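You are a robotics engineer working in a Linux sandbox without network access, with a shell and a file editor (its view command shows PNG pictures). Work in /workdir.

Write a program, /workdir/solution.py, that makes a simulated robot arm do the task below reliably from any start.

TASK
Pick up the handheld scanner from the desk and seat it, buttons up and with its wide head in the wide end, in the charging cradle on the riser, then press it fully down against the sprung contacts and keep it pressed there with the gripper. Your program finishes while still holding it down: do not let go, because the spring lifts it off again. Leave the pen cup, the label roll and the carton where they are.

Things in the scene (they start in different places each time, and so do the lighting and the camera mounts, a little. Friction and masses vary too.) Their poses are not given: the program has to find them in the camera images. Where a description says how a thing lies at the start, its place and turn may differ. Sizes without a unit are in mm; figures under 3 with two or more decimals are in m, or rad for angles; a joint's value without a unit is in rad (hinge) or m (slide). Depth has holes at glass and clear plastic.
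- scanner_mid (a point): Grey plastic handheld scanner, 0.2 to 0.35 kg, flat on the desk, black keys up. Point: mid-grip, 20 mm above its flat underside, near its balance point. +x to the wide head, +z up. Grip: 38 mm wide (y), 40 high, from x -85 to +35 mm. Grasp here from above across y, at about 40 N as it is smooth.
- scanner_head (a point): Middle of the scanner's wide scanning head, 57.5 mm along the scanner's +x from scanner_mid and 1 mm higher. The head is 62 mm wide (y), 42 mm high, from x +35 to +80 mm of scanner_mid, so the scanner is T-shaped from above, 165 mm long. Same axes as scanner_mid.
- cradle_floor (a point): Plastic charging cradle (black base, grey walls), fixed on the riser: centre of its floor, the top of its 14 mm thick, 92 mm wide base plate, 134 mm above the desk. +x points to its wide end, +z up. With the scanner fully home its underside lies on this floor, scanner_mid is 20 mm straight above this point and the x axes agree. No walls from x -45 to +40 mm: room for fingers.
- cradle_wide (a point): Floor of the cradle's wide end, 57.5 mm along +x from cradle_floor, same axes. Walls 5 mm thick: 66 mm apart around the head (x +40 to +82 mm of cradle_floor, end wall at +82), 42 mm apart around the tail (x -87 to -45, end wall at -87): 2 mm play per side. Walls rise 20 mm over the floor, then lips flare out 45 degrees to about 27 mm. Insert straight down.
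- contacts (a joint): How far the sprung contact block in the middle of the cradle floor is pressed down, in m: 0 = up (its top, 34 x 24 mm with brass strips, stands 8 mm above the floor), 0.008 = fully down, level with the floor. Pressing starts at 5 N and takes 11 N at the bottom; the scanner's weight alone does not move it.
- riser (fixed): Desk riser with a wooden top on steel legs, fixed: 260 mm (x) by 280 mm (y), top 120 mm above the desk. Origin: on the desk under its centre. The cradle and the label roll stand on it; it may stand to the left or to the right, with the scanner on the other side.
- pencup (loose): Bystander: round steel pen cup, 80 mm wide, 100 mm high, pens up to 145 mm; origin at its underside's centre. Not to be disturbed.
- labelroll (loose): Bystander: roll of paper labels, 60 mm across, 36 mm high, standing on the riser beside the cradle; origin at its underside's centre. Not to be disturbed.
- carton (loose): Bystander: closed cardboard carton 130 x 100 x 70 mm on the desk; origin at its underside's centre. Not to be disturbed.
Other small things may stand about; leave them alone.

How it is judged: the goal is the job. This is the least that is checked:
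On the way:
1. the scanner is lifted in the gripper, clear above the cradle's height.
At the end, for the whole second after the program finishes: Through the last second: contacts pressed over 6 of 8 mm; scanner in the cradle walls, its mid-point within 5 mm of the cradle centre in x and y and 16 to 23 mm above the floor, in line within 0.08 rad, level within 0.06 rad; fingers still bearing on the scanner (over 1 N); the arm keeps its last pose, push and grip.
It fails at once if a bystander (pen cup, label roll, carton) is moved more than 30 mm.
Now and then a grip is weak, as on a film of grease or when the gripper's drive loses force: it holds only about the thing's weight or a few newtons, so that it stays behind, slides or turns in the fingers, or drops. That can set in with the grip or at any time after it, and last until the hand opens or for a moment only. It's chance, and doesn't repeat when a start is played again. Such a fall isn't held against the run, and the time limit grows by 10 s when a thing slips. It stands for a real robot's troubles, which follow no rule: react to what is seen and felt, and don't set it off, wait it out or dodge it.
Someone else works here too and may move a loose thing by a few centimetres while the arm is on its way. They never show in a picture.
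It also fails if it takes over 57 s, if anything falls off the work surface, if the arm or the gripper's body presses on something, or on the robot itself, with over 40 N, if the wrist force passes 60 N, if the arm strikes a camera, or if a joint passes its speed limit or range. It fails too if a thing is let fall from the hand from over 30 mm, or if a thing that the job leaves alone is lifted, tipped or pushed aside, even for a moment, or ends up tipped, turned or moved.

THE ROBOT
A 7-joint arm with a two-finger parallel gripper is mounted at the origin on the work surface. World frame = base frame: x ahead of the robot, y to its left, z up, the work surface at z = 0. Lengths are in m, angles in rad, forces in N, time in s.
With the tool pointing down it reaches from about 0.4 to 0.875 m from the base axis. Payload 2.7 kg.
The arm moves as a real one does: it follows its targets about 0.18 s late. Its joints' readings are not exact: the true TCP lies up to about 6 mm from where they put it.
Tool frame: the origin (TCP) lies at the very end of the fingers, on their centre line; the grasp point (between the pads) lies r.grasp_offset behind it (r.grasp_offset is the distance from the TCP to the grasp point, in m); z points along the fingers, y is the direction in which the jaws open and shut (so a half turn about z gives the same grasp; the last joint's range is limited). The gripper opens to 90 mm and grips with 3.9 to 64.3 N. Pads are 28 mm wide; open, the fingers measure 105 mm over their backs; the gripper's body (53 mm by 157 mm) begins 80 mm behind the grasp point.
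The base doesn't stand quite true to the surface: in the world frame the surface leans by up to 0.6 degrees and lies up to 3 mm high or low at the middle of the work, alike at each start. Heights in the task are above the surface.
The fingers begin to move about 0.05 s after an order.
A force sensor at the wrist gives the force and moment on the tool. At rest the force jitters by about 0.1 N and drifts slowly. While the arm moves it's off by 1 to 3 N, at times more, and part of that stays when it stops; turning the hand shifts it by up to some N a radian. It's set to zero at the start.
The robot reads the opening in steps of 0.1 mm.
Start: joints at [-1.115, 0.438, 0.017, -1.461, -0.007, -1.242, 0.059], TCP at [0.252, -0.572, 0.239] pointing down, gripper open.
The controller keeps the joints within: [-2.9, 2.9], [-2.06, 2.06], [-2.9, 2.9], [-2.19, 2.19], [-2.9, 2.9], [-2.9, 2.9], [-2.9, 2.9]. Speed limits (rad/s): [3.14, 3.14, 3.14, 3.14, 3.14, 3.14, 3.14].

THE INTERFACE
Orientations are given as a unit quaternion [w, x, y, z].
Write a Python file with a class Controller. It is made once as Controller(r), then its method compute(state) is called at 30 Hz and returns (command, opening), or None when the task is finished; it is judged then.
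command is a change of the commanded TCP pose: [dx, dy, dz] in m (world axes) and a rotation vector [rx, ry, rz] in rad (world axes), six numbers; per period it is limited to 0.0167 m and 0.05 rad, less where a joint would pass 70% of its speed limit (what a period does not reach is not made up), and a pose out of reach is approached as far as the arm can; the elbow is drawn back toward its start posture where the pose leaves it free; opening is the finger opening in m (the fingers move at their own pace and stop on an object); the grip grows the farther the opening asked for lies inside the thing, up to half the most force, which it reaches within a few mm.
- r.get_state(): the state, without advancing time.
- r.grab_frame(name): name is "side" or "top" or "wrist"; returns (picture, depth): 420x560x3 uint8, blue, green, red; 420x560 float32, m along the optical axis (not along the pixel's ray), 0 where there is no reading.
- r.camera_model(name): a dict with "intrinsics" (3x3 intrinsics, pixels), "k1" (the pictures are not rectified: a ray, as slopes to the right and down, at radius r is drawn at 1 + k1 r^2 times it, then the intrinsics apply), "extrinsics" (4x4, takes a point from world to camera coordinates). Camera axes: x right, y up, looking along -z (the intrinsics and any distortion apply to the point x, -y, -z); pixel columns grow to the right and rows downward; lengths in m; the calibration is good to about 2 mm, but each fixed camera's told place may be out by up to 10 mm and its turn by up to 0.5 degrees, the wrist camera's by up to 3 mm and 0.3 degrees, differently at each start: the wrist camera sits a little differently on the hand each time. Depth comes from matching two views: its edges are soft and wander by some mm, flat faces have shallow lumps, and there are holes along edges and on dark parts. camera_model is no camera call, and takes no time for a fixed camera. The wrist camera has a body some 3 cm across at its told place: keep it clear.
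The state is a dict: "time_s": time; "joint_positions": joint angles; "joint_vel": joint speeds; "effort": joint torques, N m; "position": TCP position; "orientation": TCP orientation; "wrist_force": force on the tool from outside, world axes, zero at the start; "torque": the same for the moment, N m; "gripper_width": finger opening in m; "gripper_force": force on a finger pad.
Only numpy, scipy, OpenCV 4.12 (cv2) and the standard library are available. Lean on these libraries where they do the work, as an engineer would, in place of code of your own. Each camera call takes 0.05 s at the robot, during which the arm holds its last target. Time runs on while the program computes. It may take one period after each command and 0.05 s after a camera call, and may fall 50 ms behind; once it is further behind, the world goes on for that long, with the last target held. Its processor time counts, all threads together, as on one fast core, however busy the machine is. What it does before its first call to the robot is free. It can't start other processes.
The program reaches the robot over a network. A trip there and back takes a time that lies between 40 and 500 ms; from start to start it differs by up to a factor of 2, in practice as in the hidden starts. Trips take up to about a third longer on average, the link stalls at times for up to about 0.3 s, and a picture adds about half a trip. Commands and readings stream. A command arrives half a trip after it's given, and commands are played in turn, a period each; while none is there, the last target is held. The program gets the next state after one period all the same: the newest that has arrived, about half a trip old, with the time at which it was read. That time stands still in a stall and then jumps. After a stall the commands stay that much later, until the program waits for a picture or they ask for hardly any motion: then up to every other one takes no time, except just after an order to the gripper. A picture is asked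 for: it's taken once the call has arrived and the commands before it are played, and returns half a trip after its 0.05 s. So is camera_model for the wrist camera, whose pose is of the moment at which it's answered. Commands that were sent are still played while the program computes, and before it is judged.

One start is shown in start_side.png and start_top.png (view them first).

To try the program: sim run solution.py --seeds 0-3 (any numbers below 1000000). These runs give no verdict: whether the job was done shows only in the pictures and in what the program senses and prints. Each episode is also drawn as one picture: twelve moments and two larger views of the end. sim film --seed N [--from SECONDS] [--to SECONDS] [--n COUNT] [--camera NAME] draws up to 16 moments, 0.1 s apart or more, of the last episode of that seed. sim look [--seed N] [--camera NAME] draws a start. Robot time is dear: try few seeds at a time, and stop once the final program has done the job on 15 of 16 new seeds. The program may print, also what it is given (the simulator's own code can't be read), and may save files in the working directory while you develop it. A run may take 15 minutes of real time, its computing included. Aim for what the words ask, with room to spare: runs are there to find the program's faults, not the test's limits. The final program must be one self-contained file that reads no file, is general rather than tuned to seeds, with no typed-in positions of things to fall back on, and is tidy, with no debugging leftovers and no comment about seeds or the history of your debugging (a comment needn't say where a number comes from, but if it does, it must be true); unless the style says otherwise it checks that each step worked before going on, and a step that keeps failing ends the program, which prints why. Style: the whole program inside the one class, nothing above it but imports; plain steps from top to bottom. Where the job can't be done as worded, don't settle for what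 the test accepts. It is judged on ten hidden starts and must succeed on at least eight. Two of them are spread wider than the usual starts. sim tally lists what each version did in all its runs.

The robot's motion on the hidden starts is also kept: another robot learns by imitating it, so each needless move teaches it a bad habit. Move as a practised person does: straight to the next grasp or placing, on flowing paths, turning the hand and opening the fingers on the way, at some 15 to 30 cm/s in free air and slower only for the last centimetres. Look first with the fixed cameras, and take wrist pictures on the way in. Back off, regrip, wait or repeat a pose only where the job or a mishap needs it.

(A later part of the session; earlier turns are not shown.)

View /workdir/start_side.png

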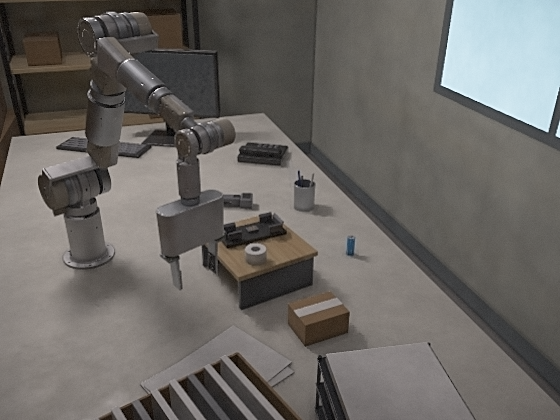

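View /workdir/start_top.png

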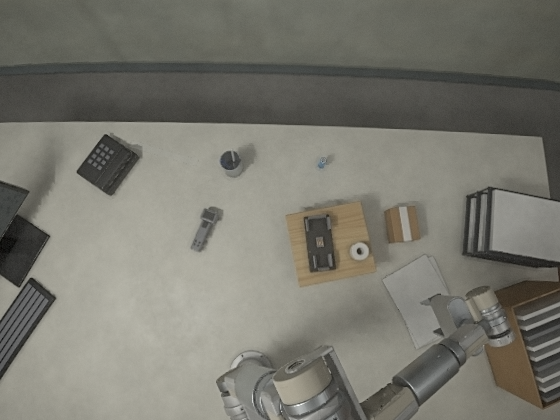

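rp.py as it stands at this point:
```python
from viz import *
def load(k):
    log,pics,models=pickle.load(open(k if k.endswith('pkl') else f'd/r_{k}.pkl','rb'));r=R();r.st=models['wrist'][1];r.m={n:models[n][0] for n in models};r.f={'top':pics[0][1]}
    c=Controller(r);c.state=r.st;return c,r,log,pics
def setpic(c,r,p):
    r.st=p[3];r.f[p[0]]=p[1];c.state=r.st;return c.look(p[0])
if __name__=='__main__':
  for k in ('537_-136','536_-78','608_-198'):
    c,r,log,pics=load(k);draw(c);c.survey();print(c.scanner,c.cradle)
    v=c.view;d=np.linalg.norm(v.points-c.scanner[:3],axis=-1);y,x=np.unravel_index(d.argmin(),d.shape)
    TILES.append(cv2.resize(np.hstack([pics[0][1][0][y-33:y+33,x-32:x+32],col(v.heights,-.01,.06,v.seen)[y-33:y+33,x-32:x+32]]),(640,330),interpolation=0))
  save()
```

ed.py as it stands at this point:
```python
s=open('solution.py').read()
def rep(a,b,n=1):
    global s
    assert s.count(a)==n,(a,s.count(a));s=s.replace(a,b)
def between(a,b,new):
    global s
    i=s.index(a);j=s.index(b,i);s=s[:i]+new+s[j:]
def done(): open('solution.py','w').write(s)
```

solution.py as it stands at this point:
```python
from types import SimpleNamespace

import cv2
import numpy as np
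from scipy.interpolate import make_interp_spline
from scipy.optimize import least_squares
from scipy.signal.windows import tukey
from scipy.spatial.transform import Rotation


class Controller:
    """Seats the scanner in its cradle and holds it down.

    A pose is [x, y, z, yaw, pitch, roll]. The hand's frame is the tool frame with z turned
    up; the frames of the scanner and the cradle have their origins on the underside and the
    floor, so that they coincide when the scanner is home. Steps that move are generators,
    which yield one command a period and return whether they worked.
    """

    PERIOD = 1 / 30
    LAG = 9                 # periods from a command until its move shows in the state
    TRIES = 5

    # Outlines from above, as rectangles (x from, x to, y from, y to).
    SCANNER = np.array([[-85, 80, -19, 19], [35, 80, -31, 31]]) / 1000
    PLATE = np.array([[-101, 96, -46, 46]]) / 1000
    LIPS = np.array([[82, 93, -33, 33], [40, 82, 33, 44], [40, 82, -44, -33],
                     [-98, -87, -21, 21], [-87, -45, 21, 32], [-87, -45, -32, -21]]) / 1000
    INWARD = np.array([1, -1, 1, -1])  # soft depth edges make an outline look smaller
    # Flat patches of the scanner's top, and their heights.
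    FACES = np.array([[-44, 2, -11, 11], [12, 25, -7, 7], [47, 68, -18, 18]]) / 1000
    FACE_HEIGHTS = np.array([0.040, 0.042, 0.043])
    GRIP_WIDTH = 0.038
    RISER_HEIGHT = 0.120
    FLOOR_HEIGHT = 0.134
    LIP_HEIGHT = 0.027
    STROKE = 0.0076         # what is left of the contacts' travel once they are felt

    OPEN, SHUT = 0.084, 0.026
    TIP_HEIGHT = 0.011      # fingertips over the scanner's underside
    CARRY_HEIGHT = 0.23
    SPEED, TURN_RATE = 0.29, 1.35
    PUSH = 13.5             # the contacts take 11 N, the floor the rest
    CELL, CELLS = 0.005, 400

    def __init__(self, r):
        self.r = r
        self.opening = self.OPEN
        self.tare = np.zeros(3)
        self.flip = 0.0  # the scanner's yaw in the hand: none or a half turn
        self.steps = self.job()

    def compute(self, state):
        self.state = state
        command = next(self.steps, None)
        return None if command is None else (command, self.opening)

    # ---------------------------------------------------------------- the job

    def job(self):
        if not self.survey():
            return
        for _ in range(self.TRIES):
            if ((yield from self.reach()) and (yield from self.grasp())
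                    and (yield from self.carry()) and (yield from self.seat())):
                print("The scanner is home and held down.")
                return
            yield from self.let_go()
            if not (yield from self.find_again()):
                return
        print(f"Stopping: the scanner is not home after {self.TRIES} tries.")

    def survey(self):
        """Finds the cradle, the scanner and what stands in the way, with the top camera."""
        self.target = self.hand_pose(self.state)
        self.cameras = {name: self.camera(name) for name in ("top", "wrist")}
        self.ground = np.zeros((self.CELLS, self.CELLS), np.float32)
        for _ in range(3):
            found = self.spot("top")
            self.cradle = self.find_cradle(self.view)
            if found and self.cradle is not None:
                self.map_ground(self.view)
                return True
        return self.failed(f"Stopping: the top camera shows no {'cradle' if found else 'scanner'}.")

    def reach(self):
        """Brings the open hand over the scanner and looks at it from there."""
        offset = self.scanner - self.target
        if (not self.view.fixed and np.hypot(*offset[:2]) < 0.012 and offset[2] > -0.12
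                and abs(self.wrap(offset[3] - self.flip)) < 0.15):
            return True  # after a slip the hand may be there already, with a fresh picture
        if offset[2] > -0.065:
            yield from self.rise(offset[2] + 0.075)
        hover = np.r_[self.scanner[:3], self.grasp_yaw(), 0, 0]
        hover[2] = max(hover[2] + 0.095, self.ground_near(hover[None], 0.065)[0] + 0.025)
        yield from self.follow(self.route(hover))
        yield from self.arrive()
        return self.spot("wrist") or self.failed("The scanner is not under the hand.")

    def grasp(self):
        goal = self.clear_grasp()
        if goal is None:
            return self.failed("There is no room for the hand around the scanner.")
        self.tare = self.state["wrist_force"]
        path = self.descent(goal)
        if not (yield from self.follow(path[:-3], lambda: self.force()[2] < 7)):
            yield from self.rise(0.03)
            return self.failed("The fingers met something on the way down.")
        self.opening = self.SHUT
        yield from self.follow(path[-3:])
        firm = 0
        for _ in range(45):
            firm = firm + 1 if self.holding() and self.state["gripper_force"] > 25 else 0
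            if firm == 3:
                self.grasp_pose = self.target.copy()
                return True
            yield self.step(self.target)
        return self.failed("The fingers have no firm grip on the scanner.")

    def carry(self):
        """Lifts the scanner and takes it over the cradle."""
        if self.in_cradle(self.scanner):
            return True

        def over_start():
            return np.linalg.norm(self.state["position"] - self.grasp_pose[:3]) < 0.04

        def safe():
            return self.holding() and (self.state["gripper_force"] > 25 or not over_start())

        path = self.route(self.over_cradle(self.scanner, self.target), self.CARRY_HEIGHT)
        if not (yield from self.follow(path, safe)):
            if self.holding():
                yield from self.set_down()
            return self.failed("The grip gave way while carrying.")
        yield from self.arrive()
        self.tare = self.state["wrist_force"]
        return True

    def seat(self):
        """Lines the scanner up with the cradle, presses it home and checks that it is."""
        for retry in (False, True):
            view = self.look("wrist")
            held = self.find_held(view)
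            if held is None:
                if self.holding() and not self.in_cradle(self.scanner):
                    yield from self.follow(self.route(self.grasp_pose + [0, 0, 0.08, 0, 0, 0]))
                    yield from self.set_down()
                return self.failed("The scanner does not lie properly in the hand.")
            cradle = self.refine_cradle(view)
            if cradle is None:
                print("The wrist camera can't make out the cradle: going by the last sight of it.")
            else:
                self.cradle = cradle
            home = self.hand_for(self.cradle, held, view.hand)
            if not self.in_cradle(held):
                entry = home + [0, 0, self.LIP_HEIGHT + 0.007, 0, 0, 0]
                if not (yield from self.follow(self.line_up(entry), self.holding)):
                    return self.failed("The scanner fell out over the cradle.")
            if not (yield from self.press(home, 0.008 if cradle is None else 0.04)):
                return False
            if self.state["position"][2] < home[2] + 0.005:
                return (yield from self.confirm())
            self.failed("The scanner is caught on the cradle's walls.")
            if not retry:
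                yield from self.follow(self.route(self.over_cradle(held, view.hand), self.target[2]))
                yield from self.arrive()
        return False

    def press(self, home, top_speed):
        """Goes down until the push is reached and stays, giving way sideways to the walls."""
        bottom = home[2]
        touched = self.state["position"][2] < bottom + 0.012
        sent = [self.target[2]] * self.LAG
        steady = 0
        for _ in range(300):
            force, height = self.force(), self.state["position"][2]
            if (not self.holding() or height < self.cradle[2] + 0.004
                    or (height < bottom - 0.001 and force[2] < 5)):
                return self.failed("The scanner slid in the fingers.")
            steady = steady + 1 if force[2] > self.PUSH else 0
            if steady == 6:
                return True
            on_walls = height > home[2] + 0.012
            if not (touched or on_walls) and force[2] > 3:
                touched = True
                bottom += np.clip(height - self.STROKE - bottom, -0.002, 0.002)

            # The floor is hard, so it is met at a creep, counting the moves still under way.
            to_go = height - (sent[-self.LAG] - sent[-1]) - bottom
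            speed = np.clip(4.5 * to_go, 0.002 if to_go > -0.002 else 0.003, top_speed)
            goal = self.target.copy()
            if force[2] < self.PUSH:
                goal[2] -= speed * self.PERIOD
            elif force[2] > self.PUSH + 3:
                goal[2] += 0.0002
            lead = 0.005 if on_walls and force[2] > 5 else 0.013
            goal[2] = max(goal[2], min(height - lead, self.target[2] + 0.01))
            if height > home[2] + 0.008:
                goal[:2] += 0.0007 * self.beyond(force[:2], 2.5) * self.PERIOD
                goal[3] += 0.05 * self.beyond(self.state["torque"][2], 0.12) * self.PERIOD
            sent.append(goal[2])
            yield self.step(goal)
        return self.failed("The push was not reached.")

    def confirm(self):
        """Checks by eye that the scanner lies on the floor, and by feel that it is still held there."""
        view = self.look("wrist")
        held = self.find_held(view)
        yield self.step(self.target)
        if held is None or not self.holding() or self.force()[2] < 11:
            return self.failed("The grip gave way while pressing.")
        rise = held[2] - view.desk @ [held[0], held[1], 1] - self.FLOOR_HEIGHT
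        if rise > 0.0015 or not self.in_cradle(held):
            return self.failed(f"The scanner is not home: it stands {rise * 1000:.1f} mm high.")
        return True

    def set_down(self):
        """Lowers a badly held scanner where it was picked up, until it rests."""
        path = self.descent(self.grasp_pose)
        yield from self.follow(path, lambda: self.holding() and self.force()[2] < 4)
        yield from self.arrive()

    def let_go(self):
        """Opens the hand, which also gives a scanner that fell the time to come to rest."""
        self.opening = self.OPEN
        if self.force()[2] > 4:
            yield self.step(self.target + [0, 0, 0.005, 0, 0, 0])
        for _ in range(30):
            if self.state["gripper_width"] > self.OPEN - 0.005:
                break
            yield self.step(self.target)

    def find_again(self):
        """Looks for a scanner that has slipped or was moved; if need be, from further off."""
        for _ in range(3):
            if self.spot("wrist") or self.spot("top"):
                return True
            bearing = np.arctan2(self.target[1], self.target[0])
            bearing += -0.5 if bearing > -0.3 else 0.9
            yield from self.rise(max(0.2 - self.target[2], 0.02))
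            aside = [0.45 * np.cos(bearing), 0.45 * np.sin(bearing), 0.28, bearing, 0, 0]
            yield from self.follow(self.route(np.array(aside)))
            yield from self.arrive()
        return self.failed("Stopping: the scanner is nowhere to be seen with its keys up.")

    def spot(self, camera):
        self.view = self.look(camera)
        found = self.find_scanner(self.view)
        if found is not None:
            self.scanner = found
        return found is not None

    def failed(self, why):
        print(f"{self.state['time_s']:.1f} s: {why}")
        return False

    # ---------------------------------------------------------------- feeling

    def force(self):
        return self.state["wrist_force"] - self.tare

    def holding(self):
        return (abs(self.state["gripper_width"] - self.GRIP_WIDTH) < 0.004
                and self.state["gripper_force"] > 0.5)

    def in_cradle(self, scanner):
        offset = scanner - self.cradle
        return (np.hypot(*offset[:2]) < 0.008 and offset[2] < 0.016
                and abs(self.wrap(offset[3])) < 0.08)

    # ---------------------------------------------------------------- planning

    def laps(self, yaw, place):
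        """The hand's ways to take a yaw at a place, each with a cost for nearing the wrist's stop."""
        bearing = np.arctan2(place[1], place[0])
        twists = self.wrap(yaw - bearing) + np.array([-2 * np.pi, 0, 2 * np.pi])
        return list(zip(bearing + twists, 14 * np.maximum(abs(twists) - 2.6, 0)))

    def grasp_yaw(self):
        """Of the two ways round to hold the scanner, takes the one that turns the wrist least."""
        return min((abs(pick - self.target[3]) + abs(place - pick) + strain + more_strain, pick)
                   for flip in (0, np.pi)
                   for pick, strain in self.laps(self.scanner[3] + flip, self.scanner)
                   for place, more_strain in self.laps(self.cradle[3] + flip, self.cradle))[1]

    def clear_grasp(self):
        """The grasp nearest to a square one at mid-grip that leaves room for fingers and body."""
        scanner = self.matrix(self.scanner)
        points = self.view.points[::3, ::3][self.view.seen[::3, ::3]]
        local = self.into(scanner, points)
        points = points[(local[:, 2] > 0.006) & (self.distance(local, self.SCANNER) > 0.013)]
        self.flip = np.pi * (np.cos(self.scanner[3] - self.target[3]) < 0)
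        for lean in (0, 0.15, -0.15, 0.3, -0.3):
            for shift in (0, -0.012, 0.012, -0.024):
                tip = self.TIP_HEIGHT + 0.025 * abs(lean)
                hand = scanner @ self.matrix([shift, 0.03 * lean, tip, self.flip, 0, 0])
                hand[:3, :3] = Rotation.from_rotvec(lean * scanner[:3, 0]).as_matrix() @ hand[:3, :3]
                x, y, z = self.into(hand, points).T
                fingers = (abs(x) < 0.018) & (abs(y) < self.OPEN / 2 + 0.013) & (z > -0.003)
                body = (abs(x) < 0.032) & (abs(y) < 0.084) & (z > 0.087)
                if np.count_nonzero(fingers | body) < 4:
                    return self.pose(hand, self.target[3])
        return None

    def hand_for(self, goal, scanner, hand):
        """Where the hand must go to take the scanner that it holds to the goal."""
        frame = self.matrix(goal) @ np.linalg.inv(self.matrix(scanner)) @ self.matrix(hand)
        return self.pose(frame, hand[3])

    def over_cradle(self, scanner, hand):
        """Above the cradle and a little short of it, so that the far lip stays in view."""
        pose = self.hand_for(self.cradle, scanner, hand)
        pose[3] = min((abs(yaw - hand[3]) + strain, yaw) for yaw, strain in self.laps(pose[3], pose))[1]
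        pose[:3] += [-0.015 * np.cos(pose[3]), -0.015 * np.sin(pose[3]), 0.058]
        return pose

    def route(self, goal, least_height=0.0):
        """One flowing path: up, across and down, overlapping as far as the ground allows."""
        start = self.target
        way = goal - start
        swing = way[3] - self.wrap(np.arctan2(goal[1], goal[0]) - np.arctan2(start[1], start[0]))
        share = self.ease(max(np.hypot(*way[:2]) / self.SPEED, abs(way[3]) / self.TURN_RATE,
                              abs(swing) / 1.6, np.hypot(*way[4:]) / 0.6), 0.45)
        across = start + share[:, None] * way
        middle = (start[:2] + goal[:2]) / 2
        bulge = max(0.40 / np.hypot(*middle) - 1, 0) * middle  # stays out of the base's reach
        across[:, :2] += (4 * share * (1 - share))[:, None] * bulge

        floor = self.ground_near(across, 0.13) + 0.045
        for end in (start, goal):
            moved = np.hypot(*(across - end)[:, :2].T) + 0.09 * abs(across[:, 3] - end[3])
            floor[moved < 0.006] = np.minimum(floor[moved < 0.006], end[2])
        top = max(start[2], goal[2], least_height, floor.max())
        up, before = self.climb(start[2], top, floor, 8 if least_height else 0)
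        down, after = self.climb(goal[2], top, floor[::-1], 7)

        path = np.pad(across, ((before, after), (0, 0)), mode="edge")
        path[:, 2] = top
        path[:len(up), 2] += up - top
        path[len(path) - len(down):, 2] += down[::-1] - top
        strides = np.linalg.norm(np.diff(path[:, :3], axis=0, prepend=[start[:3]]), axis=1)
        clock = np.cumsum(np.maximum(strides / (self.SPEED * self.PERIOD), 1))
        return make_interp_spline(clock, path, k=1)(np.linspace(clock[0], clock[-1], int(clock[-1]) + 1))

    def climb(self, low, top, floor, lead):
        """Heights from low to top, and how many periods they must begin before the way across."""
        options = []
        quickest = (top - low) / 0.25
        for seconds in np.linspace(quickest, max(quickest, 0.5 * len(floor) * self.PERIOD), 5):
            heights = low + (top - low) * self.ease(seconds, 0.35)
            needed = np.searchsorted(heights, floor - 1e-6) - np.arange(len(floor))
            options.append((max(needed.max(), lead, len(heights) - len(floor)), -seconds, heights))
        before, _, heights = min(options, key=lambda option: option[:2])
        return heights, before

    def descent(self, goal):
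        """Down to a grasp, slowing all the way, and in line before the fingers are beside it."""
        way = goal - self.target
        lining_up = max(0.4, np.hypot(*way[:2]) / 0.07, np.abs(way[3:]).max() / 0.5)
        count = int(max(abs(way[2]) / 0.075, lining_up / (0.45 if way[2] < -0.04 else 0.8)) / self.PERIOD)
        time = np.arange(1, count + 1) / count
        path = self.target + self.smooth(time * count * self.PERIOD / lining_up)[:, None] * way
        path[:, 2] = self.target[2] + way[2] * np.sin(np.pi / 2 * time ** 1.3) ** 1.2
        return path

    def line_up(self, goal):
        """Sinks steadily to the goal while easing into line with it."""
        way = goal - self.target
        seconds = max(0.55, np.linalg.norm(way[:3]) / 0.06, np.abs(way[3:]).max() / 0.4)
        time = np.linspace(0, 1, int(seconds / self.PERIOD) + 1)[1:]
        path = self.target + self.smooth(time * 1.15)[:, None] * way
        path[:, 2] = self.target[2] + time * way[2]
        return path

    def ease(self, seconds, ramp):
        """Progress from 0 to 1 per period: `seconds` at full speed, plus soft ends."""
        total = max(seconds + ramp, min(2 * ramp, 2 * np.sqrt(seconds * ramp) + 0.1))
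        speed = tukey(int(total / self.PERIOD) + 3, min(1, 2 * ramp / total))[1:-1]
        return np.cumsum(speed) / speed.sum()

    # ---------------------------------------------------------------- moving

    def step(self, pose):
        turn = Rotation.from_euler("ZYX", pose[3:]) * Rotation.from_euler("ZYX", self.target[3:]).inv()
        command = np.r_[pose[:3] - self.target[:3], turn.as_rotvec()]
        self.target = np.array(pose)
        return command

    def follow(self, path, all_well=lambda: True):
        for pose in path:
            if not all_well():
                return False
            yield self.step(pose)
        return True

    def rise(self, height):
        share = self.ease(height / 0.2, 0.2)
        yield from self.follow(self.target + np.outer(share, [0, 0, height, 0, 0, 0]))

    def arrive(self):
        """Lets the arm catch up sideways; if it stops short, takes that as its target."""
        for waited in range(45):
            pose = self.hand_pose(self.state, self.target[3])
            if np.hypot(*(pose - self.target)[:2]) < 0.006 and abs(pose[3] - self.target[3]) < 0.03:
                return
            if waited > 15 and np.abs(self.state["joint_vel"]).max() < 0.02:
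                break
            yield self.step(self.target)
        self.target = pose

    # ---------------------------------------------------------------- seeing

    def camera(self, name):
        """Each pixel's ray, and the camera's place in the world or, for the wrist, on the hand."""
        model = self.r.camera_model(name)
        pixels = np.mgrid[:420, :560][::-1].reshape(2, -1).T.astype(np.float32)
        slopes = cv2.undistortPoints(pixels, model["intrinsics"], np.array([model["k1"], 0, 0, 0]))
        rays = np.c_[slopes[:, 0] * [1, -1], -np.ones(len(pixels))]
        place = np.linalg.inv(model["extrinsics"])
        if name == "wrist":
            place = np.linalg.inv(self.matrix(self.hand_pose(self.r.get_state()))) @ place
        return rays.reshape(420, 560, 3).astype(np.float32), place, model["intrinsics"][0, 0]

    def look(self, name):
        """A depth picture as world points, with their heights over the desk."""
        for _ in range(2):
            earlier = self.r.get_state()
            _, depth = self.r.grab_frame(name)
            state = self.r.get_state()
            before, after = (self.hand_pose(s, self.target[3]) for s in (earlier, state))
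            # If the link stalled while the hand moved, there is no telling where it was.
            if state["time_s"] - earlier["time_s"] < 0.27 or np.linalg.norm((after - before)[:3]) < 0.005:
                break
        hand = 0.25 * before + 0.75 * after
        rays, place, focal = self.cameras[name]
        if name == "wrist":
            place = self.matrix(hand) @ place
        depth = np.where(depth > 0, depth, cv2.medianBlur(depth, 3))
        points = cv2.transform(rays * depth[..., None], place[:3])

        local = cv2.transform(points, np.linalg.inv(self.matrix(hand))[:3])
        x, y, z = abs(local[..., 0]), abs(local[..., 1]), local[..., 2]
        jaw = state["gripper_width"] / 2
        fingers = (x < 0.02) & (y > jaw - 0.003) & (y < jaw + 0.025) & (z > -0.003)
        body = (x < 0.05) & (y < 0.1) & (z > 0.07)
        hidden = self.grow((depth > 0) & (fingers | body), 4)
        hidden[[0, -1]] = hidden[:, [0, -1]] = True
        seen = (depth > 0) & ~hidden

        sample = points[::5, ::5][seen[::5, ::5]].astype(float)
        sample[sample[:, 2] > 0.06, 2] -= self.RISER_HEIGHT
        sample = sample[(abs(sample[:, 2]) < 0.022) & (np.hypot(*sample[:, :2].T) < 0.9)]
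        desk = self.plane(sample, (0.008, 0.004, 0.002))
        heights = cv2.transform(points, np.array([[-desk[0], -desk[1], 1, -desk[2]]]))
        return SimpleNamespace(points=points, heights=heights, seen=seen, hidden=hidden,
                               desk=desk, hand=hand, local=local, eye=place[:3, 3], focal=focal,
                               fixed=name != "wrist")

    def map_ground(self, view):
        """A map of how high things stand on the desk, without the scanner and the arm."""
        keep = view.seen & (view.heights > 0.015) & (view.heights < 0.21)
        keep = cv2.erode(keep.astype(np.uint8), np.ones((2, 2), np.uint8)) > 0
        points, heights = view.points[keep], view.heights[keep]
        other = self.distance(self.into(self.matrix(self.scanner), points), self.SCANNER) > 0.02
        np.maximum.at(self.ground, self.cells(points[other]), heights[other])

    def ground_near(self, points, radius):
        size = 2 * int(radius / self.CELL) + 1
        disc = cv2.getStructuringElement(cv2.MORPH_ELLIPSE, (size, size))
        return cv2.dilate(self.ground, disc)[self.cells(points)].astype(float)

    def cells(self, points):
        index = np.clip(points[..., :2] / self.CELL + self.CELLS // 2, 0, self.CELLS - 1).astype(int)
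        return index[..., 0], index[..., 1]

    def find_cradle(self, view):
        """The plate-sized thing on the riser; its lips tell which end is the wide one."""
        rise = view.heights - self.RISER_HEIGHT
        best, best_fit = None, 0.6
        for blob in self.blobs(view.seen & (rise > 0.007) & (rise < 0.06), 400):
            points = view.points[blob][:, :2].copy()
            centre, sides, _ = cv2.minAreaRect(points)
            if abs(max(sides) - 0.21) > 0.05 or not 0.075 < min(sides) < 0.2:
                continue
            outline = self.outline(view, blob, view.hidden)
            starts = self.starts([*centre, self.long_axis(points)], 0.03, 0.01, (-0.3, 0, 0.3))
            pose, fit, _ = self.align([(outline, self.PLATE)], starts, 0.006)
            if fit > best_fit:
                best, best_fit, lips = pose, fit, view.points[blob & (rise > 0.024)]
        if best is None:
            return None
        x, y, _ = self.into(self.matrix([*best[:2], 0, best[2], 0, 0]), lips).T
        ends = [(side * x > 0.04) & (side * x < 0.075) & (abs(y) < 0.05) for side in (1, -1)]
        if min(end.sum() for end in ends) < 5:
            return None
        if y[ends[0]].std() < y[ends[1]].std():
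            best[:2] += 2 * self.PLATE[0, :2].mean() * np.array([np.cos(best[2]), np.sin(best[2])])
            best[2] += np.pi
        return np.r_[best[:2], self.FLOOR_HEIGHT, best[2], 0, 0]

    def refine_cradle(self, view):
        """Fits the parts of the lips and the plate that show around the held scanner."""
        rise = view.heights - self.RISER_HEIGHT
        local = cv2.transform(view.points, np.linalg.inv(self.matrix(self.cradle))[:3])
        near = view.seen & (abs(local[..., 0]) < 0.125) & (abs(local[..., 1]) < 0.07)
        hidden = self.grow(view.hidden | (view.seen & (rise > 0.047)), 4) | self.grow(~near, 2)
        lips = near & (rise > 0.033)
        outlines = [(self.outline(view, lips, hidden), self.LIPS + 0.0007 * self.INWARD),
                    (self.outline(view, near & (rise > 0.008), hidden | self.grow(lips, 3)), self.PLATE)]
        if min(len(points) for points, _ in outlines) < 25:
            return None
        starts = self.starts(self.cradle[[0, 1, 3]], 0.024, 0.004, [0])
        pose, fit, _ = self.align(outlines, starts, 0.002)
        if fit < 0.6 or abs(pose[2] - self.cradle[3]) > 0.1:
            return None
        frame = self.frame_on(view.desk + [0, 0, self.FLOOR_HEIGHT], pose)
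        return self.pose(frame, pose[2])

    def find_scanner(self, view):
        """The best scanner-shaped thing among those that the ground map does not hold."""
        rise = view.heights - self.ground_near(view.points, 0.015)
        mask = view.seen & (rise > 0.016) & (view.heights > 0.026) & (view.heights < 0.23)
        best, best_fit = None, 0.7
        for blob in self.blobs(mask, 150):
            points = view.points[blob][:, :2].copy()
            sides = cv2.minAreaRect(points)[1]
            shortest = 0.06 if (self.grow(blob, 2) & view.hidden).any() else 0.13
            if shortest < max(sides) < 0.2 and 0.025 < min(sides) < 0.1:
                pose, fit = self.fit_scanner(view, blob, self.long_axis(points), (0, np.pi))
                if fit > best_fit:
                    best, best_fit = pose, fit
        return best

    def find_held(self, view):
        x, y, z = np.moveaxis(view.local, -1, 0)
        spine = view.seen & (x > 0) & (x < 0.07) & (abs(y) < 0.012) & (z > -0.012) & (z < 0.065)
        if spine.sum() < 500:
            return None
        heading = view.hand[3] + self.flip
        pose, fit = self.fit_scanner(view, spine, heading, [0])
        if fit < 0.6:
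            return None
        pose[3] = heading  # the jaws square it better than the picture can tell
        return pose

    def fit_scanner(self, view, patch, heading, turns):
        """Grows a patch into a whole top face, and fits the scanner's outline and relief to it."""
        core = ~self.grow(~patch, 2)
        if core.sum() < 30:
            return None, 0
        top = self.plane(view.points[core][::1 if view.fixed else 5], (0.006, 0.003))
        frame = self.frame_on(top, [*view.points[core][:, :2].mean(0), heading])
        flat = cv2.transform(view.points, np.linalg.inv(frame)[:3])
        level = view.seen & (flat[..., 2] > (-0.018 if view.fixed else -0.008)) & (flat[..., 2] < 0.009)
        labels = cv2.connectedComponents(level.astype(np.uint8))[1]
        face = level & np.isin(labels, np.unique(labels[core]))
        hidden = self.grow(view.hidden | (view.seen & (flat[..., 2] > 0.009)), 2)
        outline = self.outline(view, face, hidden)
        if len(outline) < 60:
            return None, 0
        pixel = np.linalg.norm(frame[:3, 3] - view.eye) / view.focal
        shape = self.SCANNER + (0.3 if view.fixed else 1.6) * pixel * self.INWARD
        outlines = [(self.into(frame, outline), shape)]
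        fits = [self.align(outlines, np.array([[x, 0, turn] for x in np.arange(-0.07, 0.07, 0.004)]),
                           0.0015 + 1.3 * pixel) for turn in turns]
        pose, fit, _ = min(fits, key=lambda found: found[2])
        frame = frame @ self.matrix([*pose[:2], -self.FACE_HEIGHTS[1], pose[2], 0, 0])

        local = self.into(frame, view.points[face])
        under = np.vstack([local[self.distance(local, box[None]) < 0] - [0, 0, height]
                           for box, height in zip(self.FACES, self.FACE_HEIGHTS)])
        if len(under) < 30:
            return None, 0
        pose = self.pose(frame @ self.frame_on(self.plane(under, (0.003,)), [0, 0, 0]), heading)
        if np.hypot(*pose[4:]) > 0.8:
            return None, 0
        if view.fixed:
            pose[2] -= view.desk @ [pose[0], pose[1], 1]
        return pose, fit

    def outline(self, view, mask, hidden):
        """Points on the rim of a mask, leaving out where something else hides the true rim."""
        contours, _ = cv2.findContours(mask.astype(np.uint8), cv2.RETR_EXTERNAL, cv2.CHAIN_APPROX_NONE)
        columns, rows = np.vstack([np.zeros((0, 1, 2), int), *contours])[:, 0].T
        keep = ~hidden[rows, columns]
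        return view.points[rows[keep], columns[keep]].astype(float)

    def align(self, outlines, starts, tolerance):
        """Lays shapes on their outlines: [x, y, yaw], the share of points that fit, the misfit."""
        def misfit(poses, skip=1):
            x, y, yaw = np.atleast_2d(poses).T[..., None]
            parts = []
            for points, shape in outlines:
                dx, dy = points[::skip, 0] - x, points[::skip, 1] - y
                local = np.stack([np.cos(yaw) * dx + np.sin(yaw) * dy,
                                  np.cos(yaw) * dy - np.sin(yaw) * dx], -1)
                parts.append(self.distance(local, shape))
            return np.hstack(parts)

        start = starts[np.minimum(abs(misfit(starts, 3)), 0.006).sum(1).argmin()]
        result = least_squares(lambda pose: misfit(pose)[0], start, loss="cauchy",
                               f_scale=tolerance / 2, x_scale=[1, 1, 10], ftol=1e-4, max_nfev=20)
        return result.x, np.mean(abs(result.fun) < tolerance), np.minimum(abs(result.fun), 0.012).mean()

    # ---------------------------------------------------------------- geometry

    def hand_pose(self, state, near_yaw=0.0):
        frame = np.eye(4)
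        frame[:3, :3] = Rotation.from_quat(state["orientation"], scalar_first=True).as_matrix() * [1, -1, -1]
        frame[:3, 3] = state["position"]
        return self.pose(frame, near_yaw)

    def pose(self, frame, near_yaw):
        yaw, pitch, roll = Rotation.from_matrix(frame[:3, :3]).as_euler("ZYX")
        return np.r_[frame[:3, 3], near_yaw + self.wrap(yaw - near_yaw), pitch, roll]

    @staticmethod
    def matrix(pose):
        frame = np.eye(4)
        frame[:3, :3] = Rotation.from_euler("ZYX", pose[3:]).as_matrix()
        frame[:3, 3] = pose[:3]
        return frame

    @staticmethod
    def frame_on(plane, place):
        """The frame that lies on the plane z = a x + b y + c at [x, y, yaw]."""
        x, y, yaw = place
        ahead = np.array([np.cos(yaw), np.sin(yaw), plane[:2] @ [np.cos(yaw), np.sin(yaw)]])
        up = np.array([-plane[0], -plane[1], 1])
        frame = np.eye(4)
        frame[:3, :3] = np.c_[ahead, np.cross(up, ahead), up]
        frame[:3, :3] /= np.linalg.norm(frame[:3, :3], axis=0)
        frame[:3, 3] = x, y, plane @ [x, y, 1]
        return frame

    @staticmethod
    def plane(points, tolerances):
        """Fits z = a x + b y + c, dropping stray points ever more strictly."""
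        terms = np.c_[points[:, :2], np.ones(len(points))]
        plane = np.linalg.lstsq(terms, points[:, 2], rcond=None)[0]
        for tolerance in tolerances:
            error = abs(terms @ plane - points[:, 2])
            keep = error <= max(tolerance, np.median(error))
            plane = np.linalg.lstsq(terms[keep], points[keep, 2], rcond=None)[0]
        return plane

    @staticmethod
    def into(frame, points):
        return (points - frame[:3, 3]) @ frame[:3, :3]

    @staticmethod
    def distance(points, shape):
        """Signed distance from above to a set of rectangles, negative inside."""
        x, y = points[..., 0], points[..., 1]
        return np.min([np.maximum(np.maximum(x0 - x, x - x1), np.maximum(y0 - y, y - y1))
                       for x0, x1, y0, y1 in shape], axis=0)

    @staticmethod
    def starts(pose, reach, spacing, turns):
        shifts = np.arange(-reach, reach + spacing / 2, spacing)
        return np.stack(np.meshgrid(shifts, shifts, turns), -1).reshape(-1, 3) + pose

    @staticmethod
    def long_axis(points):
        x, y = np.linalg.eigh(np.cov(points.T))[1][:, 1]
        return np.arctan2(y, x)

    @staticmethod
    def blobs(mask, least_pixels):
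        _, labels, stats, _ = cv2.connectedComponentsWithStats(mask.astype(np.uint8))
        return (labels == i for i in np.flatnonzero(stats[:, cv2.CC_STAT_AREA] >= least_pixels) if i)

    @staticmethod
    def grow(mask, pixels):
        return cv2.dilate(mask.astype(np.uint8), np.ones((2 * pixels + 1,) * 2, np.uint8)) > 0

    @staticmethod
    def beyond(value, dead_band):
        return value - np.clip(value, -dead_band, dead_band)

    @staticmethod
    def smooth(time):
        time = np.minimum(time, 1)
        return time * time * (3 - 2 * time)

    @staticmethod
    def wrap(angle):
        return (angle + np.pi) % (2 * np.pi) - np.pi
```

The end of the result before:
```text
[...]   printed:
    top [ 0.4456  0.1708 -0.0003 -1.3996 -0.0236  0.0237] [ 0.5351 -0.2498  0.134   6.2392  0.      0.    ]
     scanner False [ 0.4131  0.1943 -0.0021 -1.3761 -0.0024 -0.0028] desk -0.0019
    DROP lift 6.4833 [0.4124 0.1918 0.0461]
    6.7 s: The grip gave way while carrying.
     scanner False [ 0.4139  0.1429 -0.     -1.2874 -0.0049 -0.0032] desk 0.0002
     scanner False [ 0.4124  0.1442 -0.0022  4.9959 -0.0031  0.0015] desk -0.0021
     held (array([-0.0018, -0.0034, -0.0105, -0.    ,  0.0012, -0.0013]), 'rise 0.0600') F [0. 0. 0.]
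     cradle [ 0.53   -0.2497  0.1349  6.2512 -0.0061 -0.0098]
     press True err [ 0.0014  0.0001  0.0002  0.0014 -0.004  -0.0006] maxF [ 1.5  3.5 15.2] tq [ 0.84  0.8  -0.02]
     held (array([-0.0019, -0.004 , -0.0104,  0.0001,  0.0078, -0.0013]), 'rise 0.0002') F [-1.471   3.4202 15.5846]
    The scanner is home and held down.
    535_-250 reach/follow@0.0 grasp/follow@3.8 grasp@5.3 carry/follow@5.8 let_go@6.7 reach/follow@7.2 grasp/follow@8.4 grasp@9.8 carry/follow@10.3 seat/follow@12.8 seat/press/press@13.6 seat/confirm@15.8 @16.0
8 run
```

```bash
cd /workdir; cat > sd.py <<'E'
from rp import *
rows=[]
for k,idx in (('496_-277',(4,6,9,11)),('506_300',(2,3,4,5)),('563_181',(2,3,4,6)),('569_-192',(2,4,5,6))):
    c,r,log,pics=load(k);c.survey();row=[]
    for i in idx:
        v=setpic(c,r,pics[i]);row.append(np.vstack([pics[i][1][0][:310,60:500]]))
    rows.append(np.hstack(row))
cv2.imwrite('m.png',np.vstack(rows))
E
python3 sd.py
```

View /workdir/m.png

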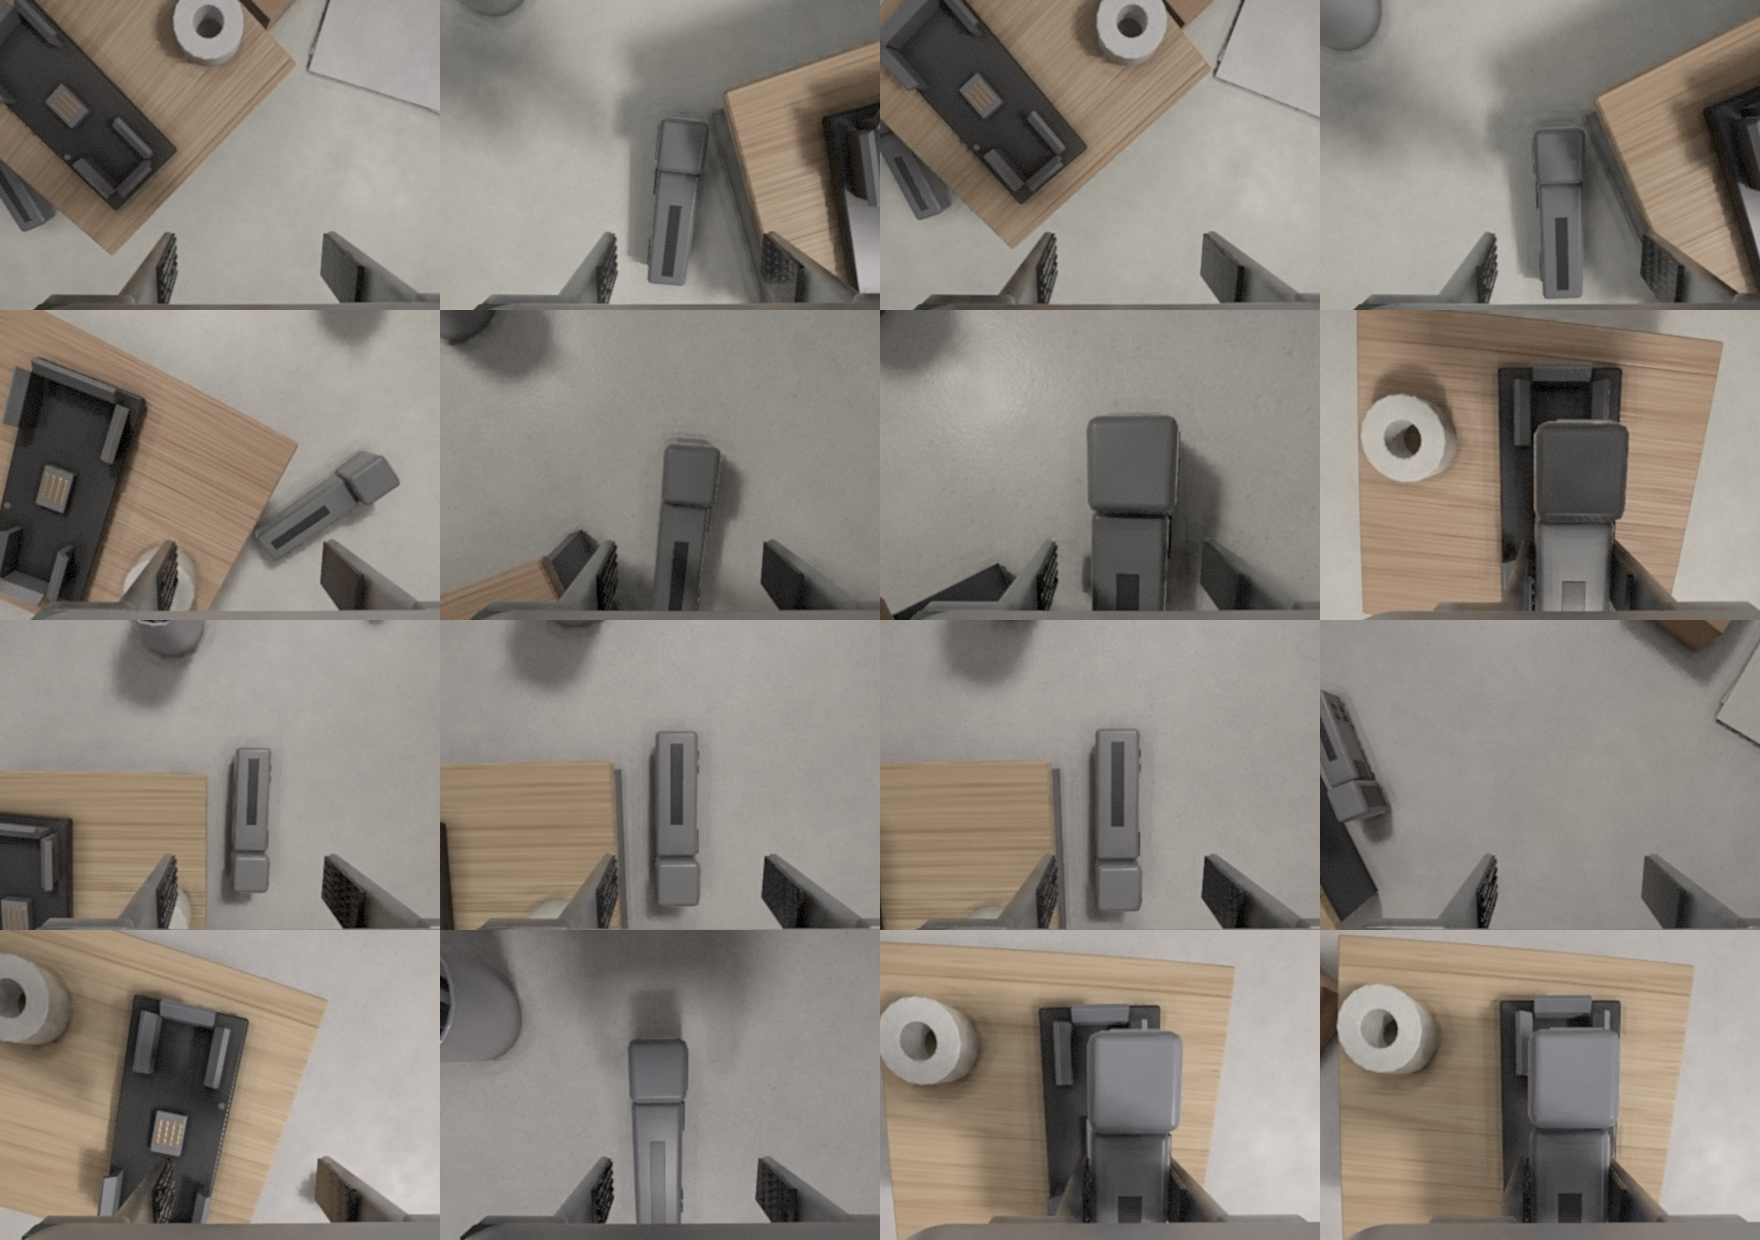

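```bash
cd /workdir; cat > sd2.py <<'E'
from rp import *
T=[]
for k in ('496_-277','506_300','563_181','569_-192'):
    c,r,log,pics=load(k);c.survey();n=0
    for i,p in enumerate(pics):
        if i<2 or p[0]!='wrist' or p[3]['gripper_width']<.06 or p[3]['position'][2]>.17 or n>=3: continue
        v=setpic(c,r,p)
        mask=v.seen&(v.heights>.026)&(v.heights<.075)&(v.heights-c.ground_near(v.points,.015)>.016)
        bl=sorted(c.blobs(mask,1500),key=lambda b:-b.sum())
        if not bl: continue
        b=bl[0];P=v.points[b];a=c.long_axis(P[:,:2]);F=c.matrix([*P.mean(0)[:2],0,a,0,0]);L=c.into(F,P);h=v.heights[b]
        if np.corrcoef(L[:,0],h)[0,1]<0: L[:,:2]*=-1
        I=np.zeros((420,600,3),np.uint8);C=col(h[:,None],.025,.068,np.ones((len(h),1),bool))[:,0]
        for q,cc,hh,rgb in zip(L,C,h,p[1][0][b]):
            cv2.circle(I,(int(300+q[0]*3000),int(90-q[1]*3000)),1,cc.tolist(),-1)
            if abs(q[1])<.008: cv2.circle(I,(int(300+q[0]*3000),int(480-hh*3000)),0,(255,255,255),-1)
        xs=np.arange(-.09,.09,.006);E=[]
        for x in xs:
            s=abs(L[:,0]-x)<.003
            if s.sum()>40:
                s&=h>np.percentile(h[s],70)-.008;E.append((x,L[s,1].min(),L[s,1].max()))
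        E=np.array(E)
        for j,cl in((1,(0,255,0)),(2,(0,0,255))):
            cv2.polylines(I,[np.c_[300+E[:,0]*3000,230-(E[:,j]-np.median(E[:,j]))*12000].astype(np.int32)],False,cl)
        cv2.putText(I,f'{k} {i}',(5,410),0,.5,(255,255,255));T.append(I);n+=1
TILES+=T;save()
E
python3 sd2.py
```

View /workdir/m.png

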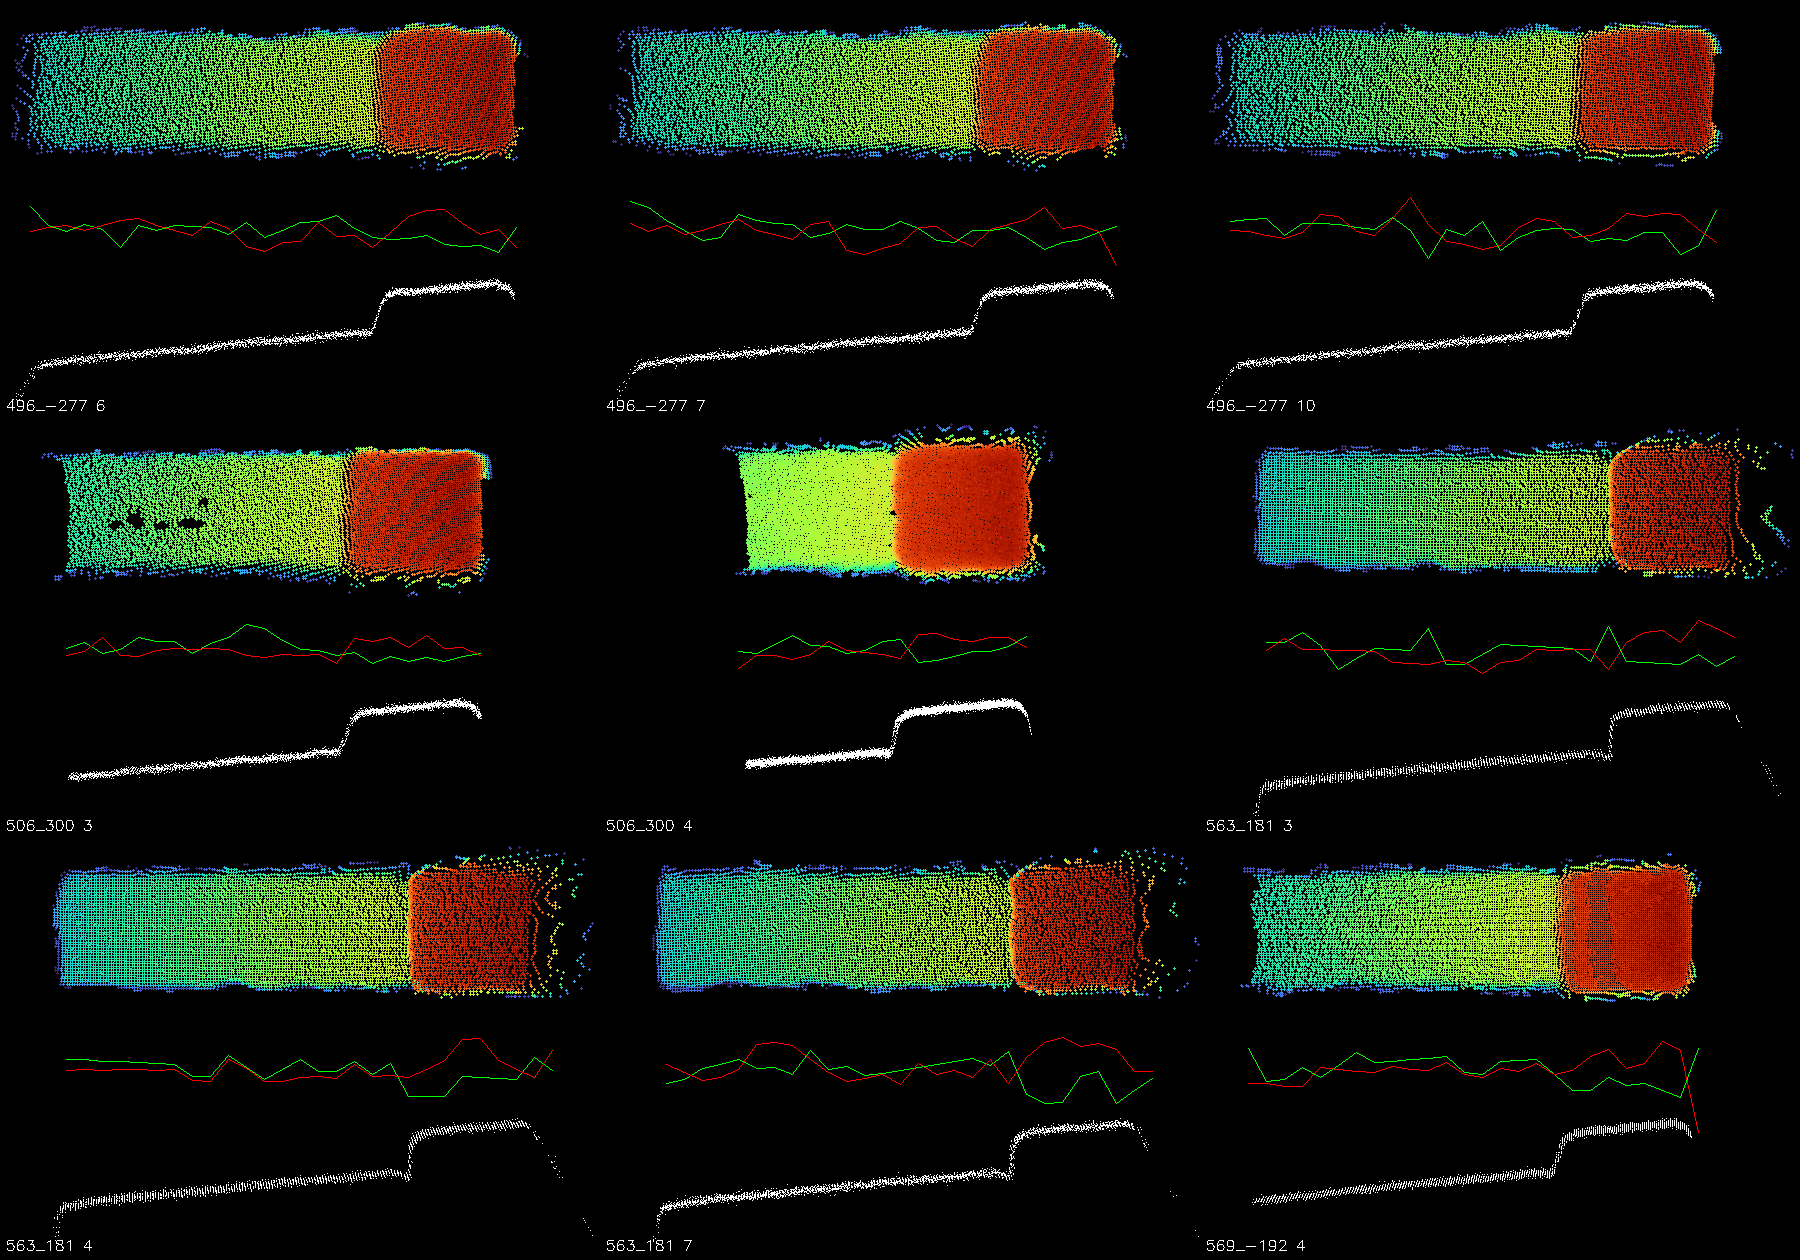

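```bash
cd /workdir; python3 - <<'E'
from ed import *
between("        local = self.into(frame, view.points[face])","        if np.hypot(*pose[4:])",'''        local = self.into(frame, view.points[view.seen & (abs(flat[..., 2]) < 0.02)])
        patches = [local[self.distance(local, box[None]) < 0] for box in self.FACES]
        relief = np.repeat(self.FACE_HEIGHTS, [len(points) for points in patches])
        if len(relief) < 30:
            return None, 0
        upper = np.vstack(patches)
        under = upper - np.outer(relief, [0, 0, 1])
        # Only the side with the keys has this relief; the top camera is too far off to tell.
        if not view.fixed and self.roughness(under) > min(0.001, 1.1 * self.roughness(upper)):
            return None, 0
        pose = self.pose(frame @ self.frame_on(self.plane(under, (0.003,)), [0, 0, 0]), heading)
''')
rep('''    @staticmethod
    def into(''','''    def roughness(self, points):
        plane = self.plane(points, ())
        return np.mean(abs(points[:, :2] @ plane[:2] + plane[2] - points[:, 2]))

    @staticmethod
    def into(''')
rep("best, best_fit = None, 0.7\n","best, best_fit = None, 0.75\n")
rep('''            firm = firm + 1 if self.holding() and self.state["gripper_force"] > 25 else 0
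''','''            square = abs(self.state["gripper_width"] - self.GRIP_WIDTH) < 0.0013
            firm = firm + 1 if square and self.state["gripper_force"] > 25 else 0
''')
rep("The fingers have no firm grip on the scanner.","The fingers have no firm grip across the scanner's width.")
rep("0.5 * len(floor)","0.6 * len(floor)")
rep("TRIES = 5","TRIES = 4")
done()
E
cat > all2.py <<'E'
from rp import *
import glob
for f in sorted(glob.glob('d/r_*.pkl')):
    c,r,log,pics=load(f);c.survey();ro=c.roughness;F=[]
    def a(p,ro=ro,F=F):
        q=ro(p);F.append('%.2f'%(q*1e3));return q
    c.roughness=a;al=c.align
    def b(o,s,t,al=al,F=F):
        q=al(o,s,t);F.append('f%.2f'%q[1]);return q
    c.align=b;out=[]
    for p in pics[1:]:
        if p[0]!='wrist':continue
        F.clear();v=setpic(c,r,p)
        if p[3]['gripper_width']>.06:
            s=c.find_scanner(v)
            if s is not None:c.flip=np.pi*(np.cos(s[3]-v.hand[3])<0)
            t='S'
        else:s=c.find_held(v);t='H'
        out.append(t+('+' if s is not None else '-')+'('+' '.join(F)+')')
    Fm=[(np.linalg.norm(l['wrist_force']),l['tag'],l['time_s']) for l in log if 'press' not in l['tag'] and 'conf' not in l['tag'] and l['tag']]
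    print(f[4:-4],'maxF %.0f %s %.1f'%max(Fm),*out[:9])
E
python3 all2.py
```

```text
394_-133 maxF 8 let_go 11.6 S+(f0.55 f0.99 0.53 0.63) H+(f0.96 0.49 0.58) S+(f0.59 f0.99 0.52 0.63) S+(f0.57 f0.99 0.52 0.62) H+(f0.98 0.49 0.57) H+(f0.98 0.50 0.58)
398_-179 maxF 6 carry/follow 5.7 S+(f0.27 f0.29 0.87 0.87 f0.58 f1.00 0.55 0.63) H+(f0.98 0.49 0.56) H+(f0.99 0.50 0.58)
407_258 maxF 6 carry/follow 4.6 S+(f0.52 f1.00 0.54 0.64) S+(f0.54 f0.99 0.58 0.67) S+(f0.54 f1.00 0.53 0.64) H+(f0.98 0.50 0.58) H+(f0.97 0.49 0.57)
450_176 maxF 7 carry/follow 4.8 S+(f0.51 f0.98 0.54 0.61) H+(f0.96 0.50 0.57) H+(f0.99 0.50 0.57)
451_136 maxF 6 carry/follow 4.5 S+(f0.54 f1.00 0.53 0.61) H+(f0.98 0.50 0.56) H+(f1.00 0.50 0.57)
460_-261 maxF 6 carry/follow 5.9 S+(f0.54 f1.00 0.53 0.62) H+(f0.98 0.49 0.56) H+(f0.99 0.49 0.57)
465_-227 maxF 6 carry/follow 6.8 S+(f1.00 f0.67 0.53 0.64) H+(f1.00 0.48 0.55) H+(f1.00 0.48 0.55)
482_194 maxF 7 carry/follow 4.3 S+(f0.53 f1.00 0.53 0.63) H+(f0.97 0.50 0.58) H+(f0.98 0.50 0.58)
483_-234 maxF 34 let_go 17.3 S+(f1.00 f0.77 0.52 0.65) H+(f1.00 0.48 0.48) S+(f0.84 f1.00 0.48 0.48) S+(f0.86 f1.00 0.52 0.53) S+(f0.74 f1.00 0.46 0.46) S+(f0.78 f1.00 0.45 0.45) S-() S-() S+(f0.57 f1.00 0.53 0.62)
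485_-234 maxF 6 carry/follow 6.0 S+(f0.98 f0.75 0.52 0.67) H+(f1.00 0.47 0.48) H+(f1.00 0.48 0.49)
495_287 maxF 6 carry/follow 5.1 S+(f0.55 f1.00 0.53 0.61) H+(f0.98 0.48 0.55) H+(f0.98 0.50 0.55)
496_-277 maxF 11 find_again/rise/follow 21.9 S+(f0.61 f1.00 0.52 0.61) S-(f0.70 f0.68 1.22 1.24) S-(f0.63 f0.79 1.81 2.01) S-(f0.67 f0.66 1.25 1.29) S-(f0.65 f0.66 1.29 1.33) S-(f0.63 f0.80 2.09 2.30) S-(f0.68 f0.71 1.14 1.19) S-(f0.72 f0.69 1.23 1.28) S-(f0.74 f0.73 1.15 1.18)
505_-217 maxF 8 carry/follow 6.5 S+(f1.00 f0.75 0.53 0.68) S+(f1.00 f0.78 0.63 0.71) S+(f1.00 f0.69 0.53 0.63) H+(f1.00 0.48 0.50) H+(f1.00 0.48 0.49)
506_300 maxF 27 let_go 37.7 S+(f0.99 f0.58 0.55 0.65) S-(f0.64 f0.72 2.91 3.00) S-(f0.77 f0.66 1.23 1.28) S-(f0.78 f0.59 1.31 1.31) H-(f0.52 2.11 2.28) H-(f0.50 2.15 2.37) S-(f0.63 f0.80 1.20 1.20) H-(f0.47 2.09 2.25) H-(f0.53 2.12 2.26)
524_-84 maxF 6 carry/follow 5.4 S+(f1.00 f0.77 0.53 0.63) H+(f1.00 0.48 0.51) H+(f1.00 0.49 0.53)
534_361 maxF 8 carry/follow 4.6 S+(f0.53 f1.00 0.54 0.62) H+(f0.98 0.50 0.57) H+(f0.99 0.49 0.56)
535_-250 maxF 6 carry/follow 10.5 S+(f0.59 f0.99 0.52 0.60) S+(f0.61 f1.00 0.57 0.61) S+(f0.56 f0.99 0.54 0.64) H+(f0.98 0.49 0.57) H+(f0.99 0.50 0.57)
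536_-78 maxF 6 carry/follow 6.3 S+(f0.95 f0.54 0.55 0.66) H+(f0.96 0.50 0.58) H+(f0.98 0.50 0.58)
537_-136 maxF 20 grasp 34.3 S+(f0.80 f1.00 0.53 0.66) S+(f0.80 f1.00 0.50 0.63) H+(f1.00 0.49 0.58) S+(f0.84 f1.00 0.47 0.47) S+(f0.86 f1.00 0.51 0.65) S+(f0.79 f1.00 0.47 0.47) S+(f0.55 f0.99 0.53 0.61) H+(f0.99 0.50 0.58) H+(f0.99 0.49 0.57)
544_318 maxF 6 carry/follow 4.6 S+(f0.55 f1.00 0.54 0.62) H+(f0.98 0.50 0.58) H+(f1.00 0.50 0.58)
548_260 maxF 6 carry/follow 9.9 S+(f0.55 f1.00 0.54 0.65) S-() S-() S+(f0.53 f1.00 0.49 0.58) H+(f0.97 0.50 0.57) S+(f0.56 f0.99 0.49 0.58) H+(f0.98 0.50 0.58) H+(f0.98 0.49 0.58)
562_159 maxF 20 carry/follow 4.8 S+(f1.00 f0.60 0.53 0.61) H+(f0.97 0.49 0.59) H+(f0.99 0.50 0.60)
563_181 maxF 7 carry/follow 5.0 S+(f1.00 f0.79 0.51 0.64) S-(f0.72 f0.70 1.78 1.96) S-(f0.67 f0.61 1.76 1.96) S-(f0.67 f0.60 1.72 1.92) S-(f0.76 f0.69 2.29 2.40) S-(f0.65 f0.60 1.79 1.99) S-(f0.66 f0.62 1.77 1.97) S-(f0.76 f0.61 2.29 2.42) S-(f0.64 f0.58 1.78 1.97)
569_-192 maxF 34 seat/follow 16.8 S+(f0.99 f0.67 0.53 0.63) S-() S-(f0.25 f0.43 6.49 6.46 f0.72 f0.66 1.00 1.03) H+(f0.85 0.78 0.78) H+(f0.77 0.82 0.82) S-(f0.61 f0.77 1.21 1.21) H+(f0.75 0.89 0.89) H+(f0.83 0.85 0.85) H+(f0.83 0.82 0.82)
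573_210 maxF 9 carry/follow 4.1 S+(f0.99 f0.64 0.54 0.65) H+(f0.99 0.48 0.60) H+(f0.98 0.49 0.61)
578_-147 maxF 5 carry/follow 5.9 S+(f0.99 f0.55 0.53 0.62) H+(f0.97 0.50 0.58) H+(f0.97 0.50 0.57)
608_-198 maxF 7 carry/follow 6.5 S+(f0.61 f1.00 0.53 0.61) H+(f0.97 0.50 0.57) H+(f0.99 0.48 0.56)
622_173 maxF 7 carry/follow 5.6 S+(f0.51 f1.00 0.53 0.63) H+(f0.98 0.49 0.58) H+(f0.97 0.49 0.59)
```

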